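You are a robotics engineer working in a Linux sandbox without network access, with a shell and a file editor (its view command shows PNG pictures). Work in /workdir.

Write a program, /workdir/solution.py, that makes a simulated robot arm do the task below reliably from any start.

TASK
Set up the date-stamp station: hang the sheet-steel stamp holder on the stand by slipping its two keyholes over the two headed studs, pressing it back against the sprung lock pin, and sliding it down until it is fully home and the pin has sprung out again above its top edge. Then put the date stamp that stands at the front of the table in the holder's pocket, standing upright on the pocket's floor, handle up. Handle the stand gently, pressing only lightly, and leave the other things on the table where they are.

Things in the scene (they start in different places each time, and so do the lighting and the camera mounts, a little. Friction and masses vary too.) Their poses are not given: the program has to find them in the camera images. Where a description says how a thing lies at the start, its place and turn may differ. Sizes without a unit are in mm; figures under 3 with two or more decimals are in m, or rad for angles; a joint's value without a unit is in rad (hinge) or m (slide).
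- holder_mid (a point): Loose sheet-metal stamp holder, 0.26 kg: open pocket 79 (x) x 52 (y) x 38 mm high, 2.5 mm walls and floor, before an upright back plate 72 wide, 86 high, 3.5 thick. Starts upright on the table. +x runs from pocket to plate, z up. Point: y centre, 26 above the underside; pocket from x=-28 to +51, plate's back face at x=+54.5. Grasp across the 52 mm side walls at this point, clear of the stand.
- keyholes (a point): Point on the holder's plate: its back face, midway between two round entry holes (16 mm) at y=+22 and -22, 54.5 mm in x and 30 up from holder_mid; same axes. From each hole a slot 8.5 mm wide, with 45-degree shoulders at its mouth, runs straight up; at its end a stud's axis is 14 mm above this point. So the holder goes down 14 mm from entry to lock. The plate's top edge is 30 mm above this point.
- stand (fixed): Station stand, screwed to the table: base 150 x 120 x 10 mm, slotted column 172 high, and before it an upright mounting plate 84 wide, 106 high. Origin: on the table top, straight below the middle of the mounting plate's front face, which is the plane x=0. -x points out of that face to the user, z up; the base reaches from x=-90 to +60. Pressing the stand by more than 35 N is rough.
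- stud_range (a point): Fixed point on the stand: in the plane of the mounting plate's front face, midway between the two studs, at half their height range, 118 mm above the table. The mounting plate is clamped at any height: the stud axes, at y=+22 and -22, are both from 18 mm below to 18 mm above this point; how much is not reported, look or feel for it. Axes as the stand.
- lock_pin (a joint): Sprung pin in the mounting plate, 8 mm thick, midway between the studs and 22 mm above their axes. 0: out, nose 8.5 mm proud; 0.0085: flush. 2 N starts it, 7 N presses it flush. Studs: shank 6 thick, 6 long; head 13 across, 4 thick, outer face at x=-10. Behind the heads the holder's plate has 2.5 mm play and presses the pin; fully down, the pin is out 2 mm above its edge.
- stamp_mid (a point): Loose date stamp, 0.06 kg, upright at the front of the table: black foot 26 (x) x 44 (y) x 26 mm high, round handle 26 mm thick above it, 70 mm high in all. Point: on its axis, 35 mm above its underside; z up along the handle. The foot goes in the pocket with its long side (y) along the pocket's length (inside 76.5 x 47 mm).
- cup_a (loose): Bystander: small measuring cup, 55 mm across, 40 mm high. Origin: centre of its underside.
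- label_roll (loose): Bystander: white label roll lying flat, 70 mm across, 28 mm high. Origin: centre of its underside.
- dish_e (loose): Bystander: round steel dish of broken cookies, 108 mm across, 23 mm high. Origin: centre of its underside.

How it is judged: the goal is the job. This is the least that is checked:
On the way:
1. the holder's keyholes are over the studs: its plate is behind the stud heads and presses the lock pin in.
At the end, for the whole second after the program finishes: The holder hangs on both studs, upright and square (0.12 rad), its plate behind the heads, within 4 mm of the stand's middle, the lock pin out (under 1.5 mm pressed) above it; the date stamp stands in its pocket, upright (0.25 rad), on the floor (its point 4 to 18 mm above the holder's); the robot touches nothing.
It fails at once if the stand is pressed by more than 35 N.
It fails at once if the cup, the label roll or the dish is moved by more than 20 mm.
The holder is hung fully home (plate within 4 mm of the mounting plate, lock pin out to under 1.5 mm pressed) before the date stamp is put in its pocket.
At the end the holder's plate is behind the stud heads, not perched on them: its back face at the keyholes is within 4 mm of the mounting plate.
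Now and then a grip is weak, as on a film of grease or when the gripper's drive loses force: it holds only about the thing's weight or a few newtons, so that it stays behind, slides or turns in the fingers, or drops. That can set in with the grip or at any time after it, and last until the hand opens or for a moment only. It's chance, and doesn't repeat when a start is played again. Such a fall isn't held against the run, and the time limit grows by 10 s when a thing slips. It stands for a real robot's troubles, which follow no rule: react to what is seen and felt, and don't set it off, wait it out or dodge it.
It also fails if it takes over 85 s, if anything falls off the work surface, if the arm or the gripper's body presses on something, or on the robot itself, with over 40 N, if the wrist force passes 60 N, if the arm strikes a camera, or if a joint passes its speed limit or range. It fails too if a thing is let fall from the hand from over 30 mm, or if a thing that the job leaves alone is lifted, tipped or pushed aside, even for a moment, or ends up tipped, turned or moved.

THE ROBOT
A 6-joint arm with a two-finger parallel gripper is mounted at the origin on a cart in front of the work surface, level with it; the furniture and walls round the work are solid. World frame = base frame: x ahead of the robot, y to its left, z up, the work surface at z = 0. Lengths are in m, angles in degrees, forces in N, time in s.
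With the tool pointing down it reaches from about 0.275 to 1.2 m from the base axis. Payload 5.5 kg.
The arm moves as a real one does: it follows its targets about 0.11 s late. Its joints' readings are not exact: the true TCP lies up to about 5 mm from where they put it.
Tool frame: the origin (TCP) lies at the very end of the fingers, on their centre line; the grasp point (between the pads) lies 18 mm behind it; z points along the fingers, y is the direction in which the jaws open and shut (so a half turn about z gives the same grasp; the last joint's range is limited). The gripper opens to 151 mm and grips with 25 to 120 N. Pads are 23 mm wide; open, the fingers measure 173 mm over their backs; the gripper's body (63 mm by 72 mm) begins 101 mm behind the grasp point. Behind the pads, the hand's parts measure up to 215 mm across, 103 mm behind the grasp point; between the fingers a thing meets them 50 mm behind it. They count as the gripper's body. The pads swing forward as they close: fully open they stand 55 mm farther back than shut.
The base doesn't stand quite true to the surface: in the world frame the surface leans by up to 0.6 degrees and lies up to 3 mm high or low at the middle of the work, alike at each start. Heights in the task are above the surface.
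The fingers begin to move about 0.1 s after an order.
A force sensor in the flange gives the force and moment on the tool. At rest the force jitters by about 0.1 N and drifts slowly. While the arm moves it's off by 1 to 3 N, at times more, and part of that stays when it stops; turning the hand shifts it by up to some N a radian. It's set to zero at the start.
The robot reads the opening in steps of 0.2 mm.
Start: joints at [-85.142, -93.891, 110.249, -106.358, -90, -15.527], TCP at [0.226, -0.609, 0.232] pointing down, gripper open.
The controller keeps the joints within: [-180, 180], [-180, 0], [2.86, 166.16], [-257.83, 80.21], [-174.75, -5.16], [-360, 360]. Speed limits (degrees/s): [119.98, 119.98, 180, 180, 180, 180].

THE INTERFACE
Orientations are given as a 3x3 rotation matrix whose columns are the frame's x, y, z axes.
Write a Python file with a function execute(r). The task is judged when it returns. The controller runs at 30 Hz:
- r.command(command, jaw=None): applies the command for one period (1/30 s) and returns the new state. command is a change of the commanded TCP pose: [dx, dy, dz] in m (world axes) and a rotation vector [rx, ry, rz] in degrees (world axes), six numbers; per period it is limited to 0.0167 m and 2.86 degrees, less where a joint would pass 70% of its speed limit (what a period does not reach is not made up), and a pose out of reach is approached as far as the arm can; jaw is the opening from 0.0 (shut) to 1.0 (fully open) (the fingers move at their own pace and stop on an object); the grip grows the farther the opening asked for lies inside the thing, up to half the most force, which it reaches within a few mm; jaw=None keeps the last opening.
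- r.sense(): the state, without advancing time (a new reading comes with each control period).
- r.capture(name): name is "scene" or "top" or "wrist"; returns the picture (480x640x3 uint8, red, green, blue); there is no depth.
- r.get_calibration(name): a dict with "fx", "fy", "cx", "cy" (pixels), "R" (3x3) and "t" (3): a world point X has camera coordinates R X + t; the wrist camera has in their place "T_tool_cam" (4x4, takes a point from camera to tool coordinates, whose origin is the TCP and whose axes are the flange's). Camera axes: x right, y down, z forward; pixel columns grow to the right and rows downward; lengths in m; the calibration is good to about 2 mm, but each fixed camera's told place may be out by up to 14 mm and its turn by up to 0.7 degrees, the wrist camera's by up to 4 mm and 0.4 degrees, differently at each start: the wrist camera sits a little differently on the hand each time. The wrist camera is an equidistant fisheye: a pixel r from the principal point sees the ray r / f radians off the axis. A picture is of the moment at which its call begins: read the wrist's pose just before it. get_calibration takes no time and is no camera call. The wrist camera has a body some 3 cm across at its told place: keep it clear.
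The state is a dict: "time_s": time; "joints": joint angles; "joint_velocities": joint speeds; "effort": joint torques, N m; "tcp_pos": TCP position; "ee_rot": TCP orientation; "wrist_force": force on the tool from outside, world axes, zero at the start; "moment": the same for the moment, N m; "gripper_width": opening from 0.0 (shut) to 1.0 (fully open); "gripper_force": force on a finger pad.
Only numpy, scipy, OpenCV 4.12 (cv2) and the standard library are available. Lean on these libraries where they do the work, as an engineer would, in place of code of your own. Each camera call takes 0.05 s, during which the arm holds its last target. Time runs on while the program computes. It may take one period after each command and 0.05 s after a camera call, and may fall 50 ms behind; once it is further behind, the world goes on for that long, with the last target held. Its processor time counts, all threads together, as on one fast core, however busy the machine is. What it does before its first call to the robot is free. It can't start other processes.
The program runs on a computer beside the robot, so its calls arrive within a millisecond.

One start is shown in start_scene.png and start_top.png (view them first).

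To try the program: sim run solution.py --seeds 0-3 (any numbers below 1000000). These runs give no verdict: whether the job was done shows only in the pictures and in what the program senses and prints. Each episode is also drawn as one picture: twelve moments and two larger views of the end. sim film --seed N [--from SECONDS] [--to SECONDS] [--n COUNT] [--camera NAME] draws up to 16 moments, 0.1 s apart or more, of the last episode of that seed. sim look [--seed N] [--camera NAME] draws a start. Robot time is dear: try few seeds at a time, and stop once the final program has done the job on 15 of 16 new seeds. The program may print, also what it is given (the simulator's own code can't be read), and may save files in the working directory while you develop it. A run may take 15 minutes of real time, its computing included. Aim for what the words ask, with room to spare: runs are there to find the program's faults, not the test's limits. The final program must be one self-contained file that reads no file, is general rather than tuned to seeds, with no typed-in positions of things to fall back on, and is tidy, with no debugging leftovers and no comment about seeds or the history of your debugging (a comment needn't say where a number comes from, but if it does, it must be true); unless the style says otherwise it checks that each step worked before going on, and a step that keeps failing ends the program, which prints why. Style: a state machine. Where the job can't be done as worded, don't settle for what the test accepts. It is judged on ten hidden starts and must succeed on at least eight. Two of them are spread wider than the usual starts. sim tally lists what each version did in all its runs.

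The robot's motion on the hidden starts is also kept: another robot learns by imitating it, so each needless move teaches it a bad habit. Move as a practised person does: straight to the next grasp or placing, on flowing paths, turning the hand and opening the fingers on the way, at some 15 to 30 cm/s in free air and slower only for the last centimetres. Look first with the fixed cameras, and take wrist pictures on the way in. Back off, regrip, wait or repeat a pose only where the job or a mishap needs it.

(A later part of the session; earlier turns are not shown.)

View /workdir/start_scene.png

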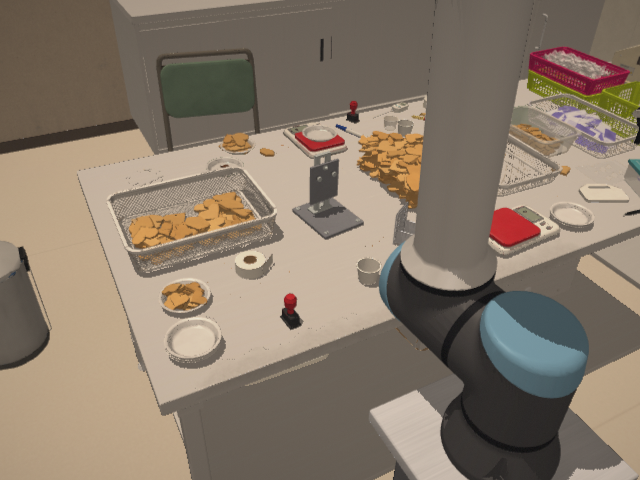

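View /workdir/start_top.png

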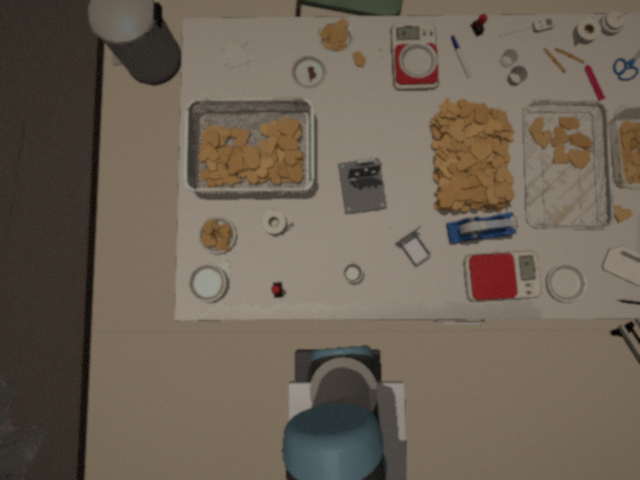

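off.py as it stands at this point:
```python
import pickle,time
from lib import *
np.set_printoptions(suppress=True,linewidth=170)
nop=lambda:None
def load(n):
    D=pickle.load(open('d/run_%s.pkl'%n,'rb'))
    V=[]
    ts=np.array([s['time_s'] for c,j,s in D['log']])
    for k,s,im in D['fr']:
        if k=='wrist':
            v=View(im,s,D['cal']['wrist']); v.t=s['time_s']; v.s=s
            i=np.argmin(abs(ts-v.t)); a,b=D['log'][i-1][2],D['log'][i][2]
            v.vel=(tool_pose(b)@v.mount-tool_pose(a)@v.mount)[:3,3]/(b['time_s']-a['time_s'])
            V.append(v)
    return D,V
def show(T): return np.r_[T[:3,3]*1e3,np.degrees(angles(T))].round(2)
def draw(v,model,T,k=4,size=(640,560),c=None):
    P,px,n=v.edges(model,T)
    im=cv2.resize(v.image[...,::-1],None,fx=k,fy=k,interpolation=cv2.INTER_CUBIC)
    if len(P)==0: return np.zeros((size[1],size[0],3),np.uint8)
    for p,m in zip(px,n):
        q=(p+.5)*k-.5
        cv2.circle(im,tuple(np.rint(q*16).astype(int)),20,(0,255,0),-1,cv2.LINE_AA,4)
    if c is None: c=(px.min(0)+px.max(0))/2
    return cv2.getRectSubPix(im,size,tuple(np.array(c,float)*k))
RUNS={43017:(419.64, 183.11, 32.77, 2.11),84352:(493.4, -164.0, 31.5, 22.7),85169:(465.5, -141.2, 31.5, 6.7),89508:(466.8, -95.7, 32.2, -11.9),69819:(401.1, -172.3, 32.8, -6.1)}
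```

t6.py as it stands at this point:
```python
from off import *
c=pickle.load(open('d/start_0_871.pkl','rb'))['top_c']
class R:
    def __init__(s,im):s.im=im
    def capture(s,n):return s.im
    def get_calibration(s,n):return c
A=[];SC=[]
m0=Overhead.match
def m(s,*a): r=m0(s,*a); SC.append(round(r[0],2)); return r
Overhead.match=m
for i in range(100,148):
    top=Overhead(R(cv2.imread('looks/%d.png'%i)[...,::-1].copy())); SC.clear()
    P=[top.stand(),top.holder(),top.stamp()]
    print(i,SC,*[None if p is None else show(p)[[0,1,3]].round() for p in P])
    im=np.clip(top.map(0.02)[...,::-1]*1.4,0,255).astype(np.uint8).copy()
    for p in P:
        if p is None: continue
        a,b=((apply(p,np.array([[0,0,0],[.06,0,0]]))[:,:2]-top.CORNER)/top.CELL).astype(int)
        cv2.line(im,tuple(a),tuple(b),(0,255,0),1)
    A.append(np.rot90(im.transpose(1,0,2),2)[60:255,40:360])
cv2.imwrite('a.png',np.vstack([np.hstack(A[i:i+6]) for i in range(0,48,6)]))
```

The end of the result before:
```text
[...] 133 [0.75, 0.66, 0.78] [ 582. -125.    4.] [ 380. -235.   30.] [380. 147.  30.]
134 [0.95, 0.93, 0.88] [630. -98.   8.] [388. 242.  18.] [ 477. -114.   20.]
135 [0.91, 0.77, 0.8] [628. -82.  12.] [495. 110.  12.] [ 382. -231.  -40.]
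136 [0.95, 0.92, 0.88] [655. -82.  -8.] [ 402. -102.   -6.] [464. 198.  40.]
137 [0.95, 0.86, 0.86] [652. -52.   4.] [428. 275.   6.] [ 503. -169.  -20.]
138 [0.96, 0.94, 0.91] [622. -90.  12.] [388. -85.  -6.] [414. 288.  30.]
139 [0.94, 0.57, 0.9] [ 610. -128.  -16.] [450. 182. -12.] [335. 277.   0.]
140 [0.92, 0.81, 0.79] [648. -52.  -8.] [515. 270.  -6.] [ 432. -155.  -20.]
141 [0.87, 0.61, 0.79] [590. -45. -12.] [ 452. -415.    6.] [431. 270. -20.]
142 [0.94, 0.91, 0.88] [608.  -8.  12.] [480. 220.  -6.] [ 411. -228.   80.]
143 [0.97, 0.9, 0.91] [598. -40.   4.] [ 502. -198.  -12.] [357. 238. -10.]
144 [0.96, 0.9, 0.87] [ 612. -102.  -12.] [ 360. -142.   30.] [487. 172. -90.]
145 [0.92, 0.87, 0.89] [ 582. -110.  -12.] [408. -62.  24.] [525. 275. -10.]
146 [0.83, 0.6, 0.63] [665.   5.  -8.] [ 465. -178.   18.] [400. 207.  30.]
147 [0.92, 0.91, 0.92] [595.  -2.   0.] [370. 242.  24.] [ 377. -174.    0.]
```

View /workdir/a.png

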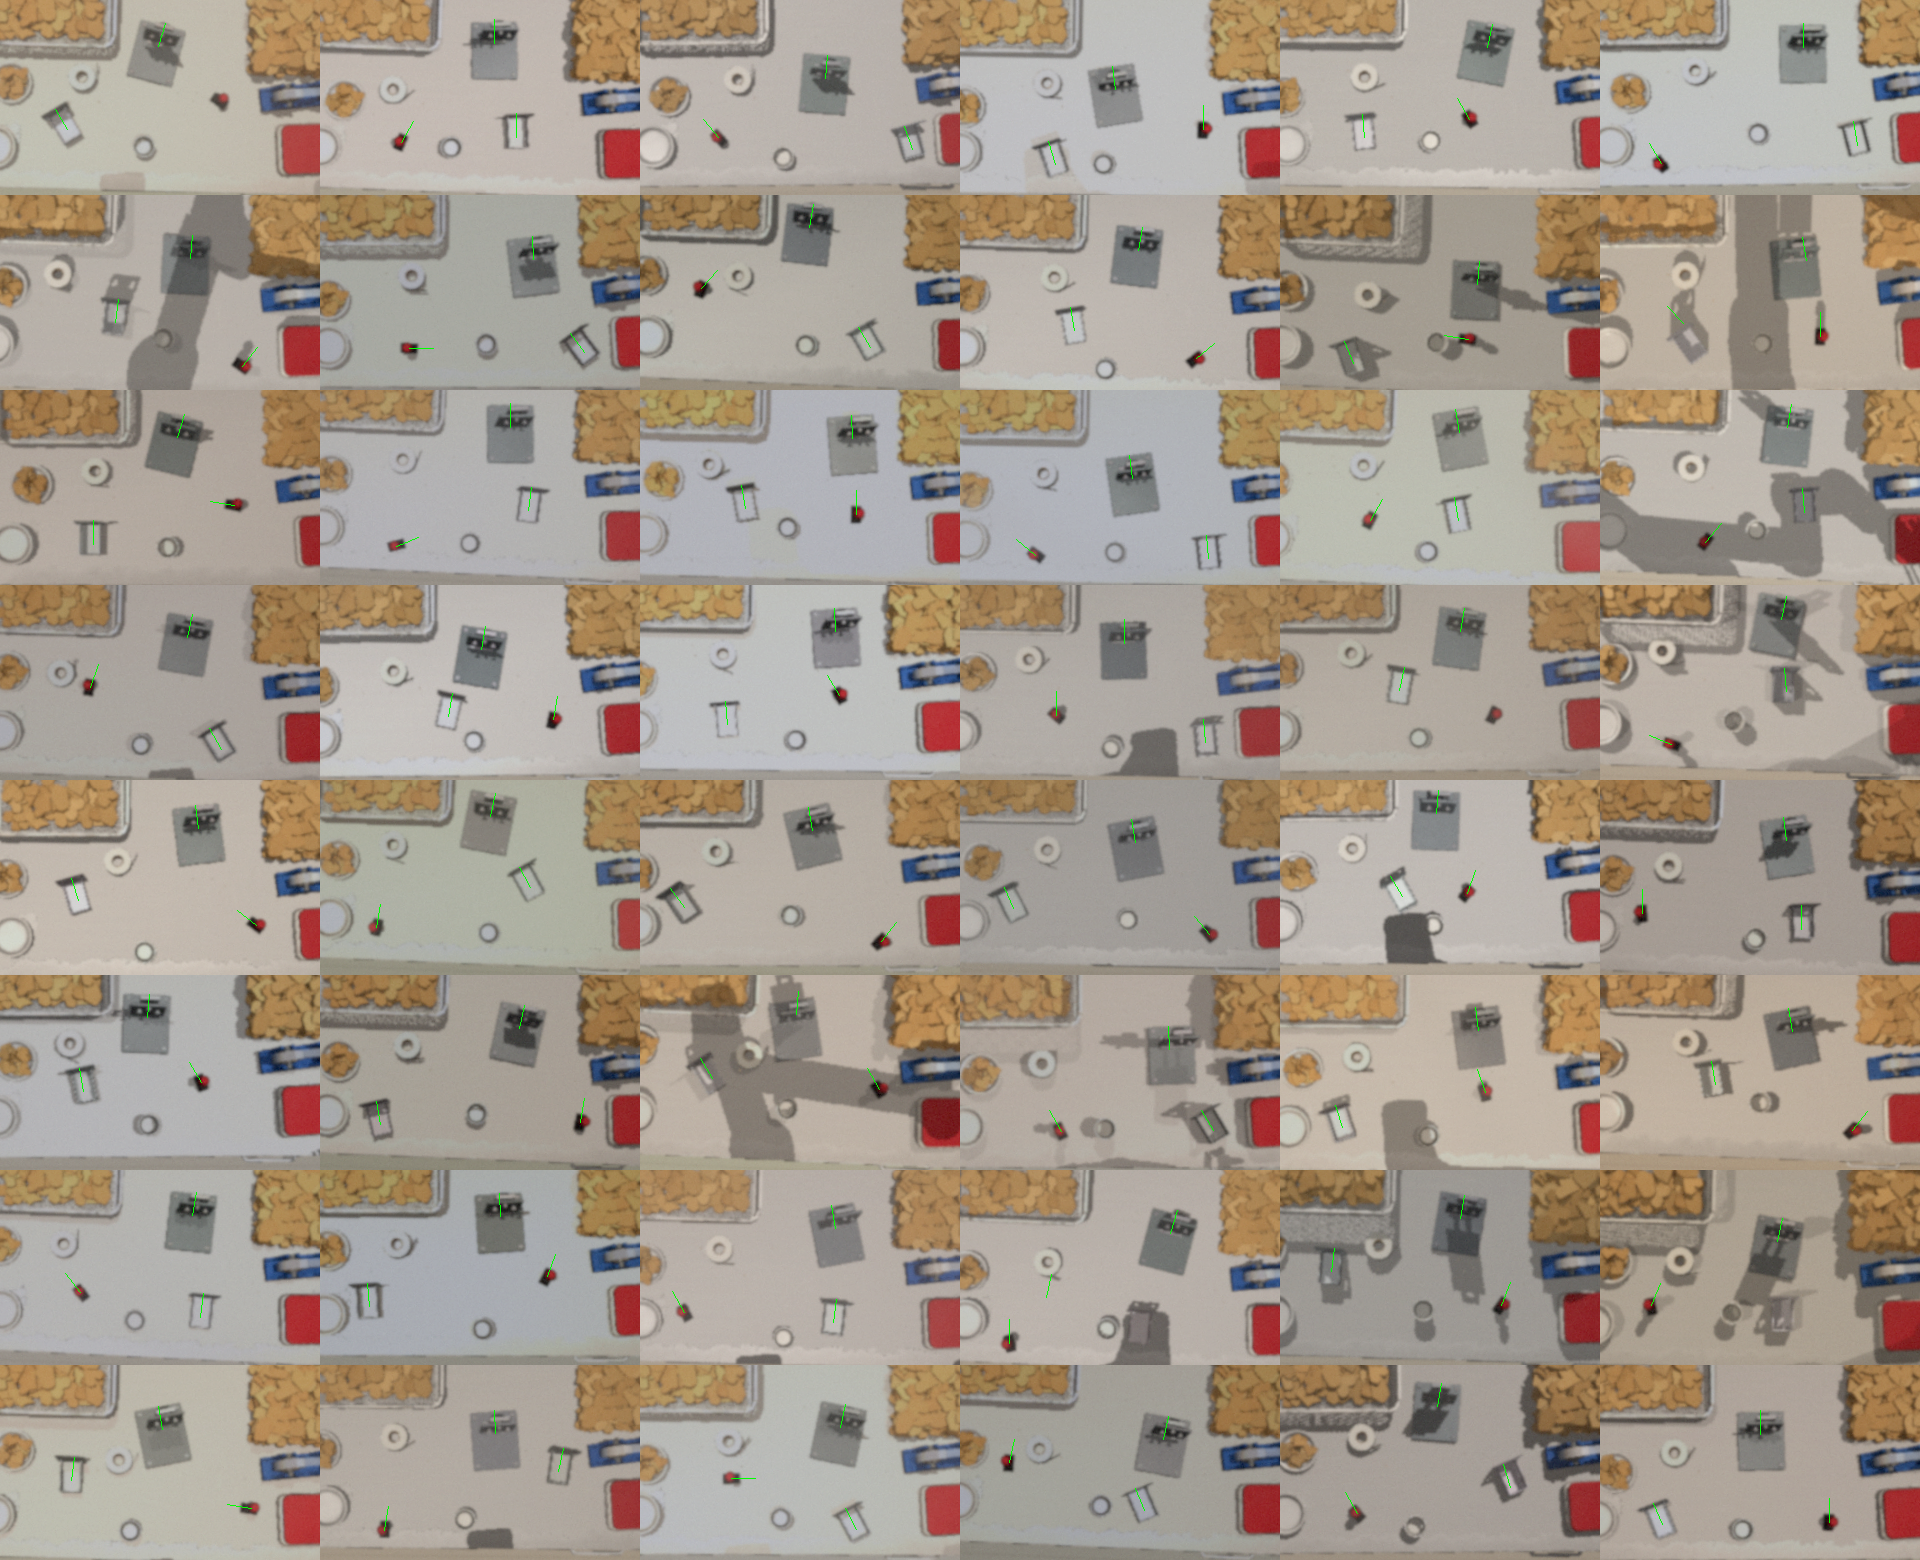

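```bash
cd /workdir; for s in 111 139 141 123; do f=$(sim look --seed $s --camera scene | sed 's/picture: //'); mv $f looks/s$s.png; done; python3 -c "
import cv2,numpy as np
L=[cv2.resize(np.clip(cv2.imread('looks/%d.png'%i)[140:340,190:470]*1.5,0,255).astype('uint8'),(640,457),interpolation=cv2.INTER_CUBIC) for i in (100,122,110,111,123,132,139,141,146)]
cv2.imwrite('a.png',np.vstack([np.hstack(L[i:i+3]) for i in (0,3,6)]))
L=[cv2.resize(cv2.imread('looks/s%d.png'%i)[130:360,160:480],None,fx=2.5,fy=2.5,interpolation=cv2.INTER_CUBIC) for i in (111,139,141,123)]
cv2.imwrite('b.png',np.vstack([np.hstack(L[i:i+2]) for i in (0,2)]))
"
```

View /workdir/a.png

View /workdir/b.png

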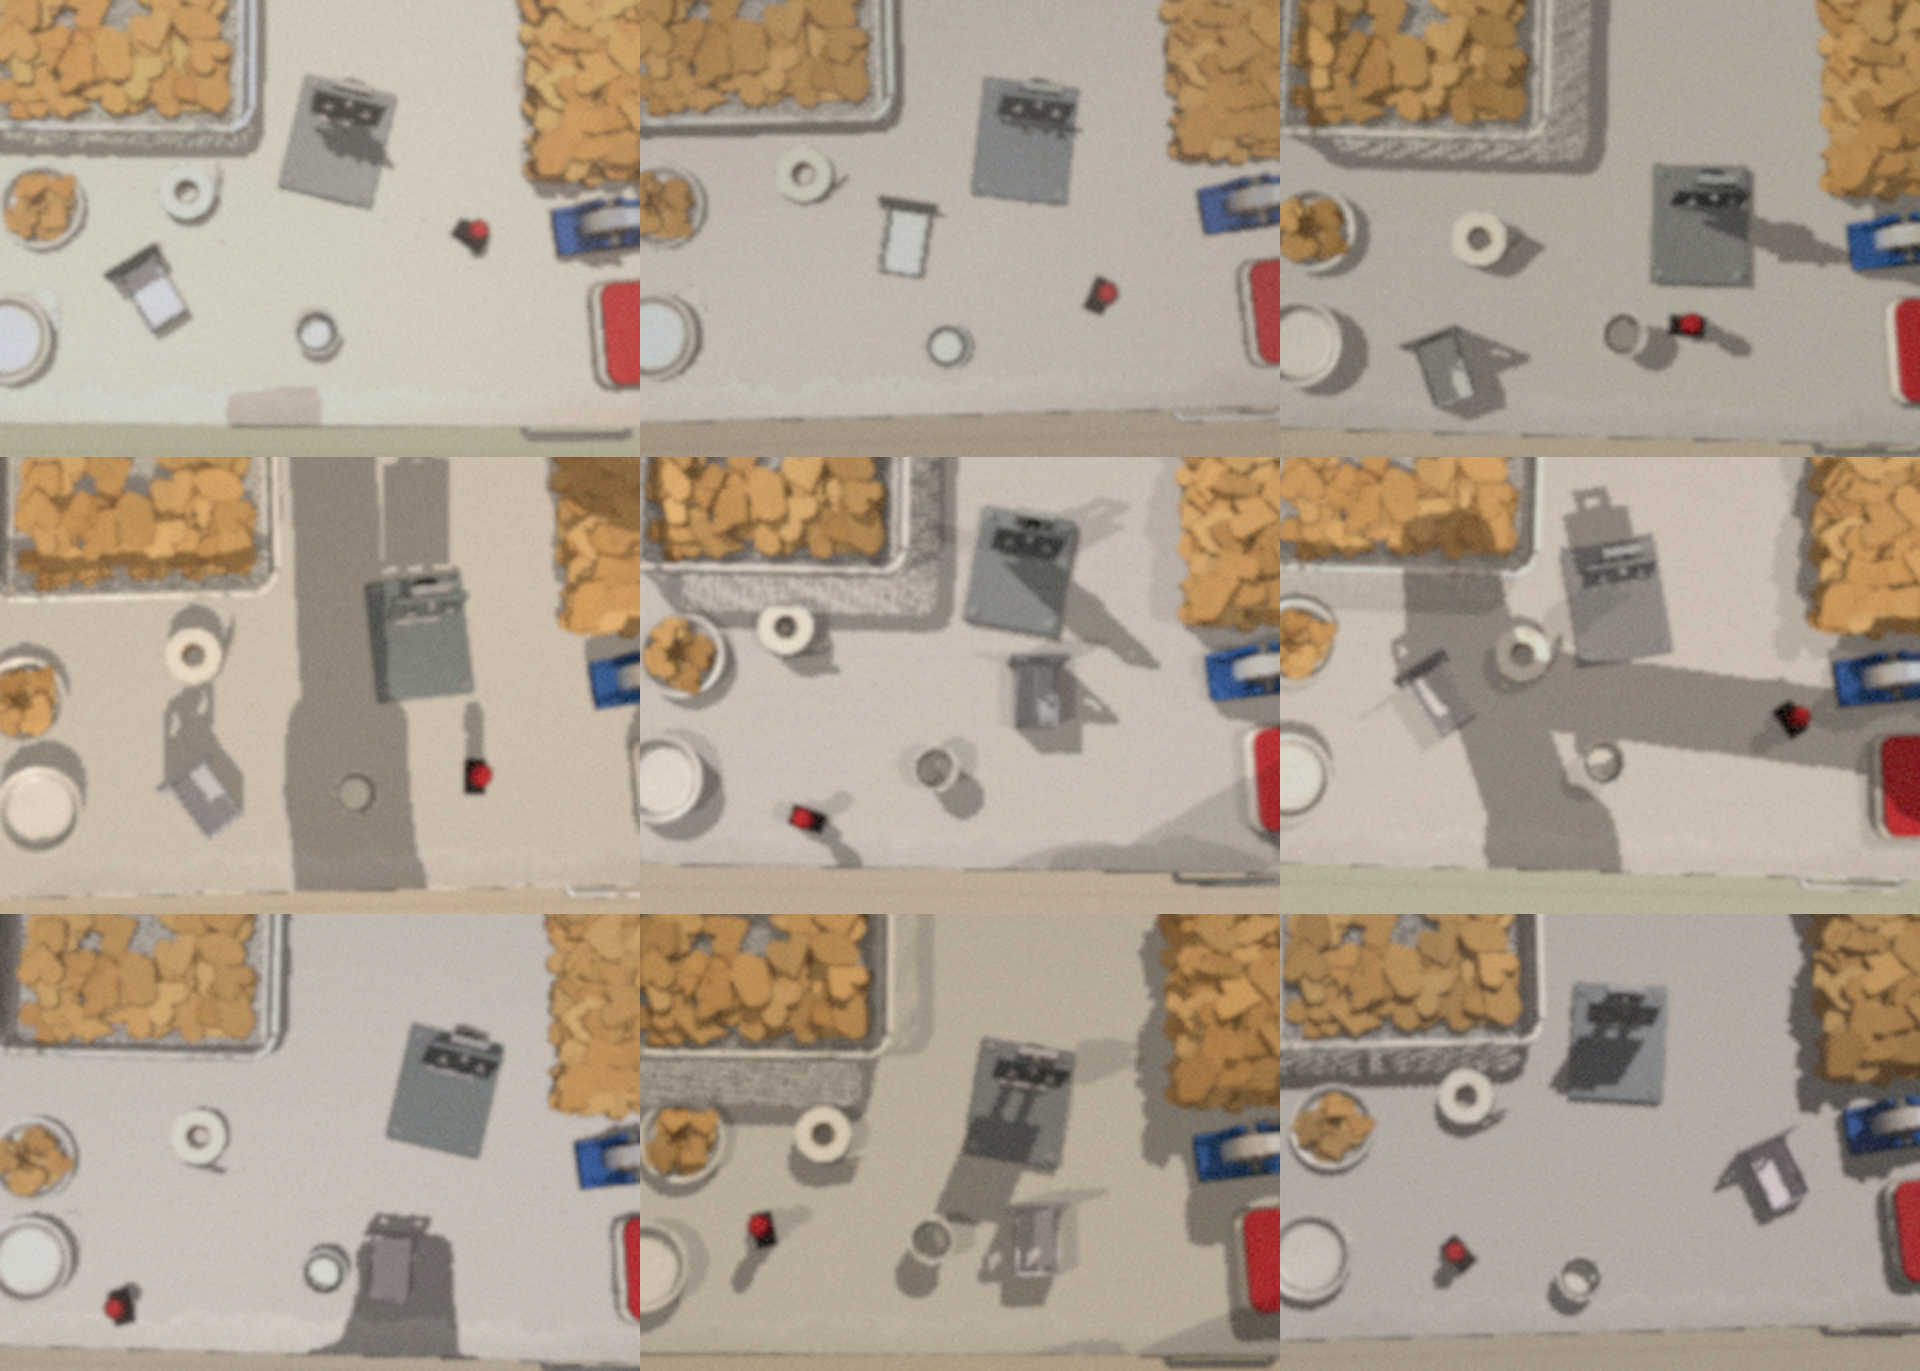

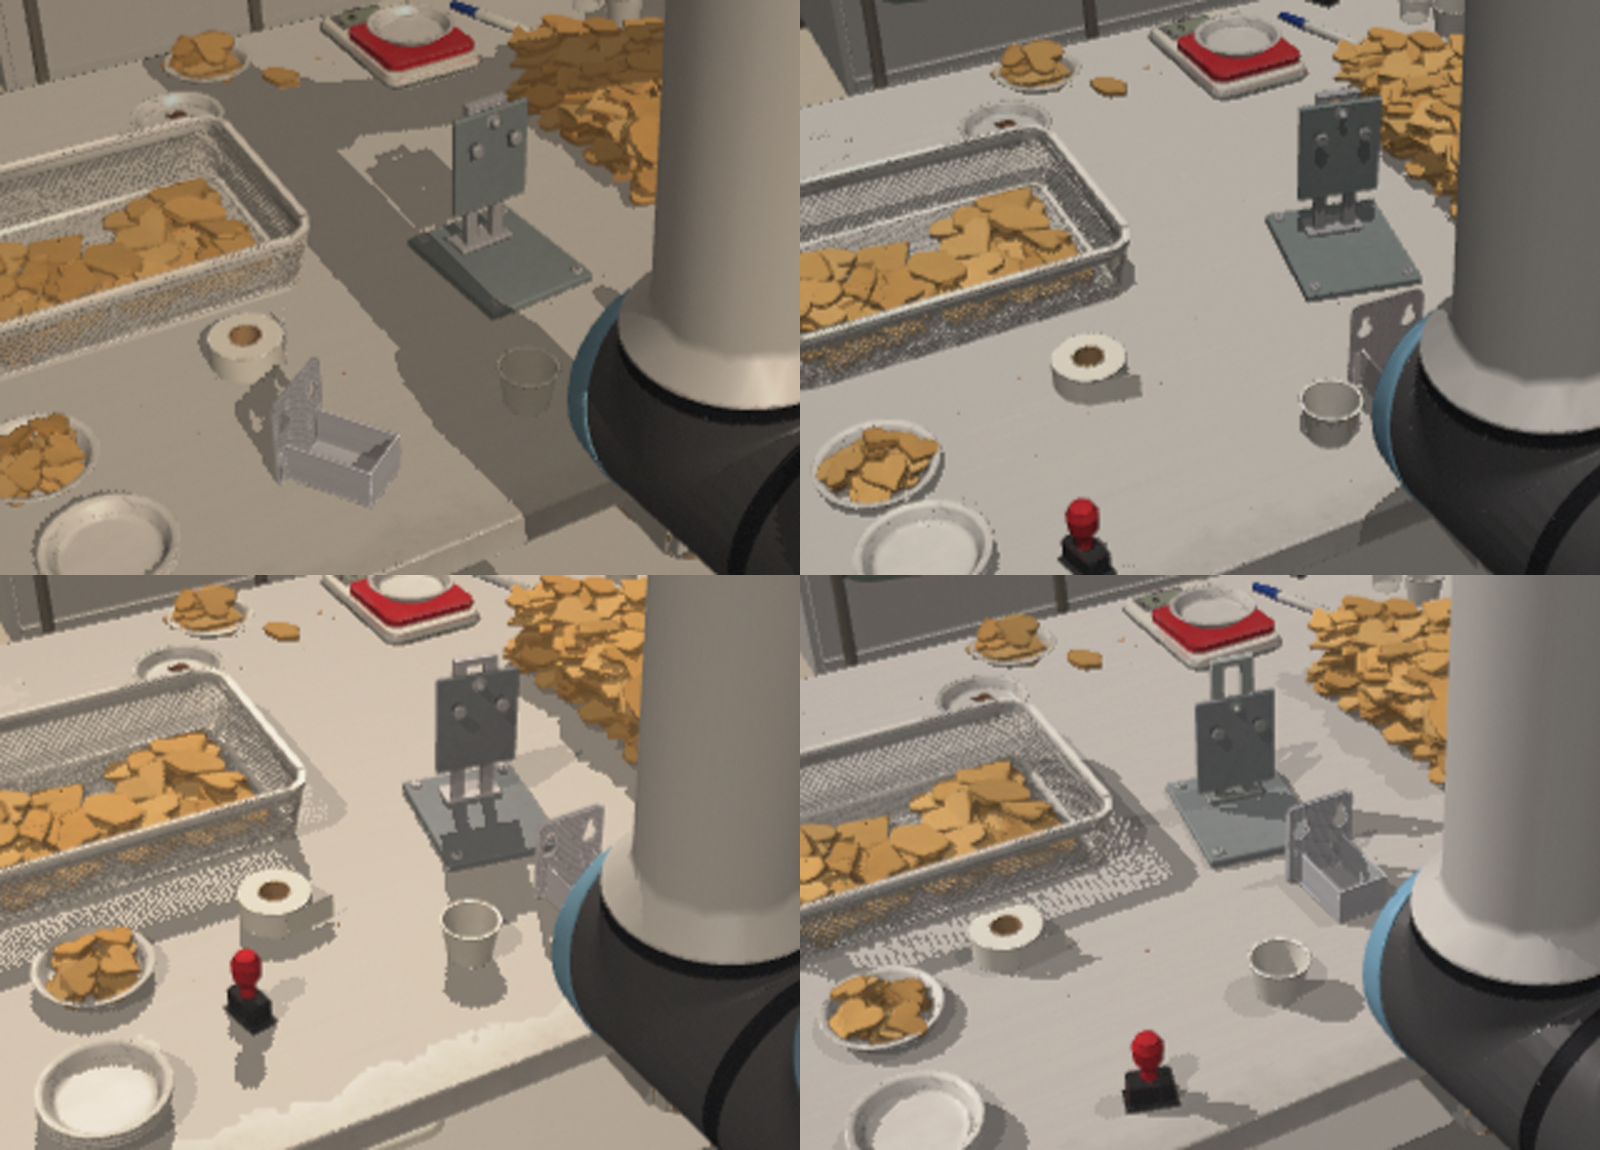

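```bash
cd /workdir; cat > t7.py <<'E'
from off import *
L=[]
for i in (100,122,110,111,123,132,139,141,146,106,117,133,140,102,128,135,113,116,109,129):
    im=cv2.GaussianBlur(cv2.imread('looks/%d.png'%i)[140:340,190:470].astype(np.float32),(0,0),1.2)
    l=np.log(im+3); c=l-l.mean(2,keepdims=True); c-=np.median(c.reshape(-1,3),0)
    L.append(cv2.resize(np.clip(128+c*1200,0,255).astype('uint8'),(480,343)))
cv2.imwrite('a.png',np.vstack([np.hstack(L[i:i+4]) for i in range(0,20,4)]))
E
python3 t7.py
```

View /workdir/a.png

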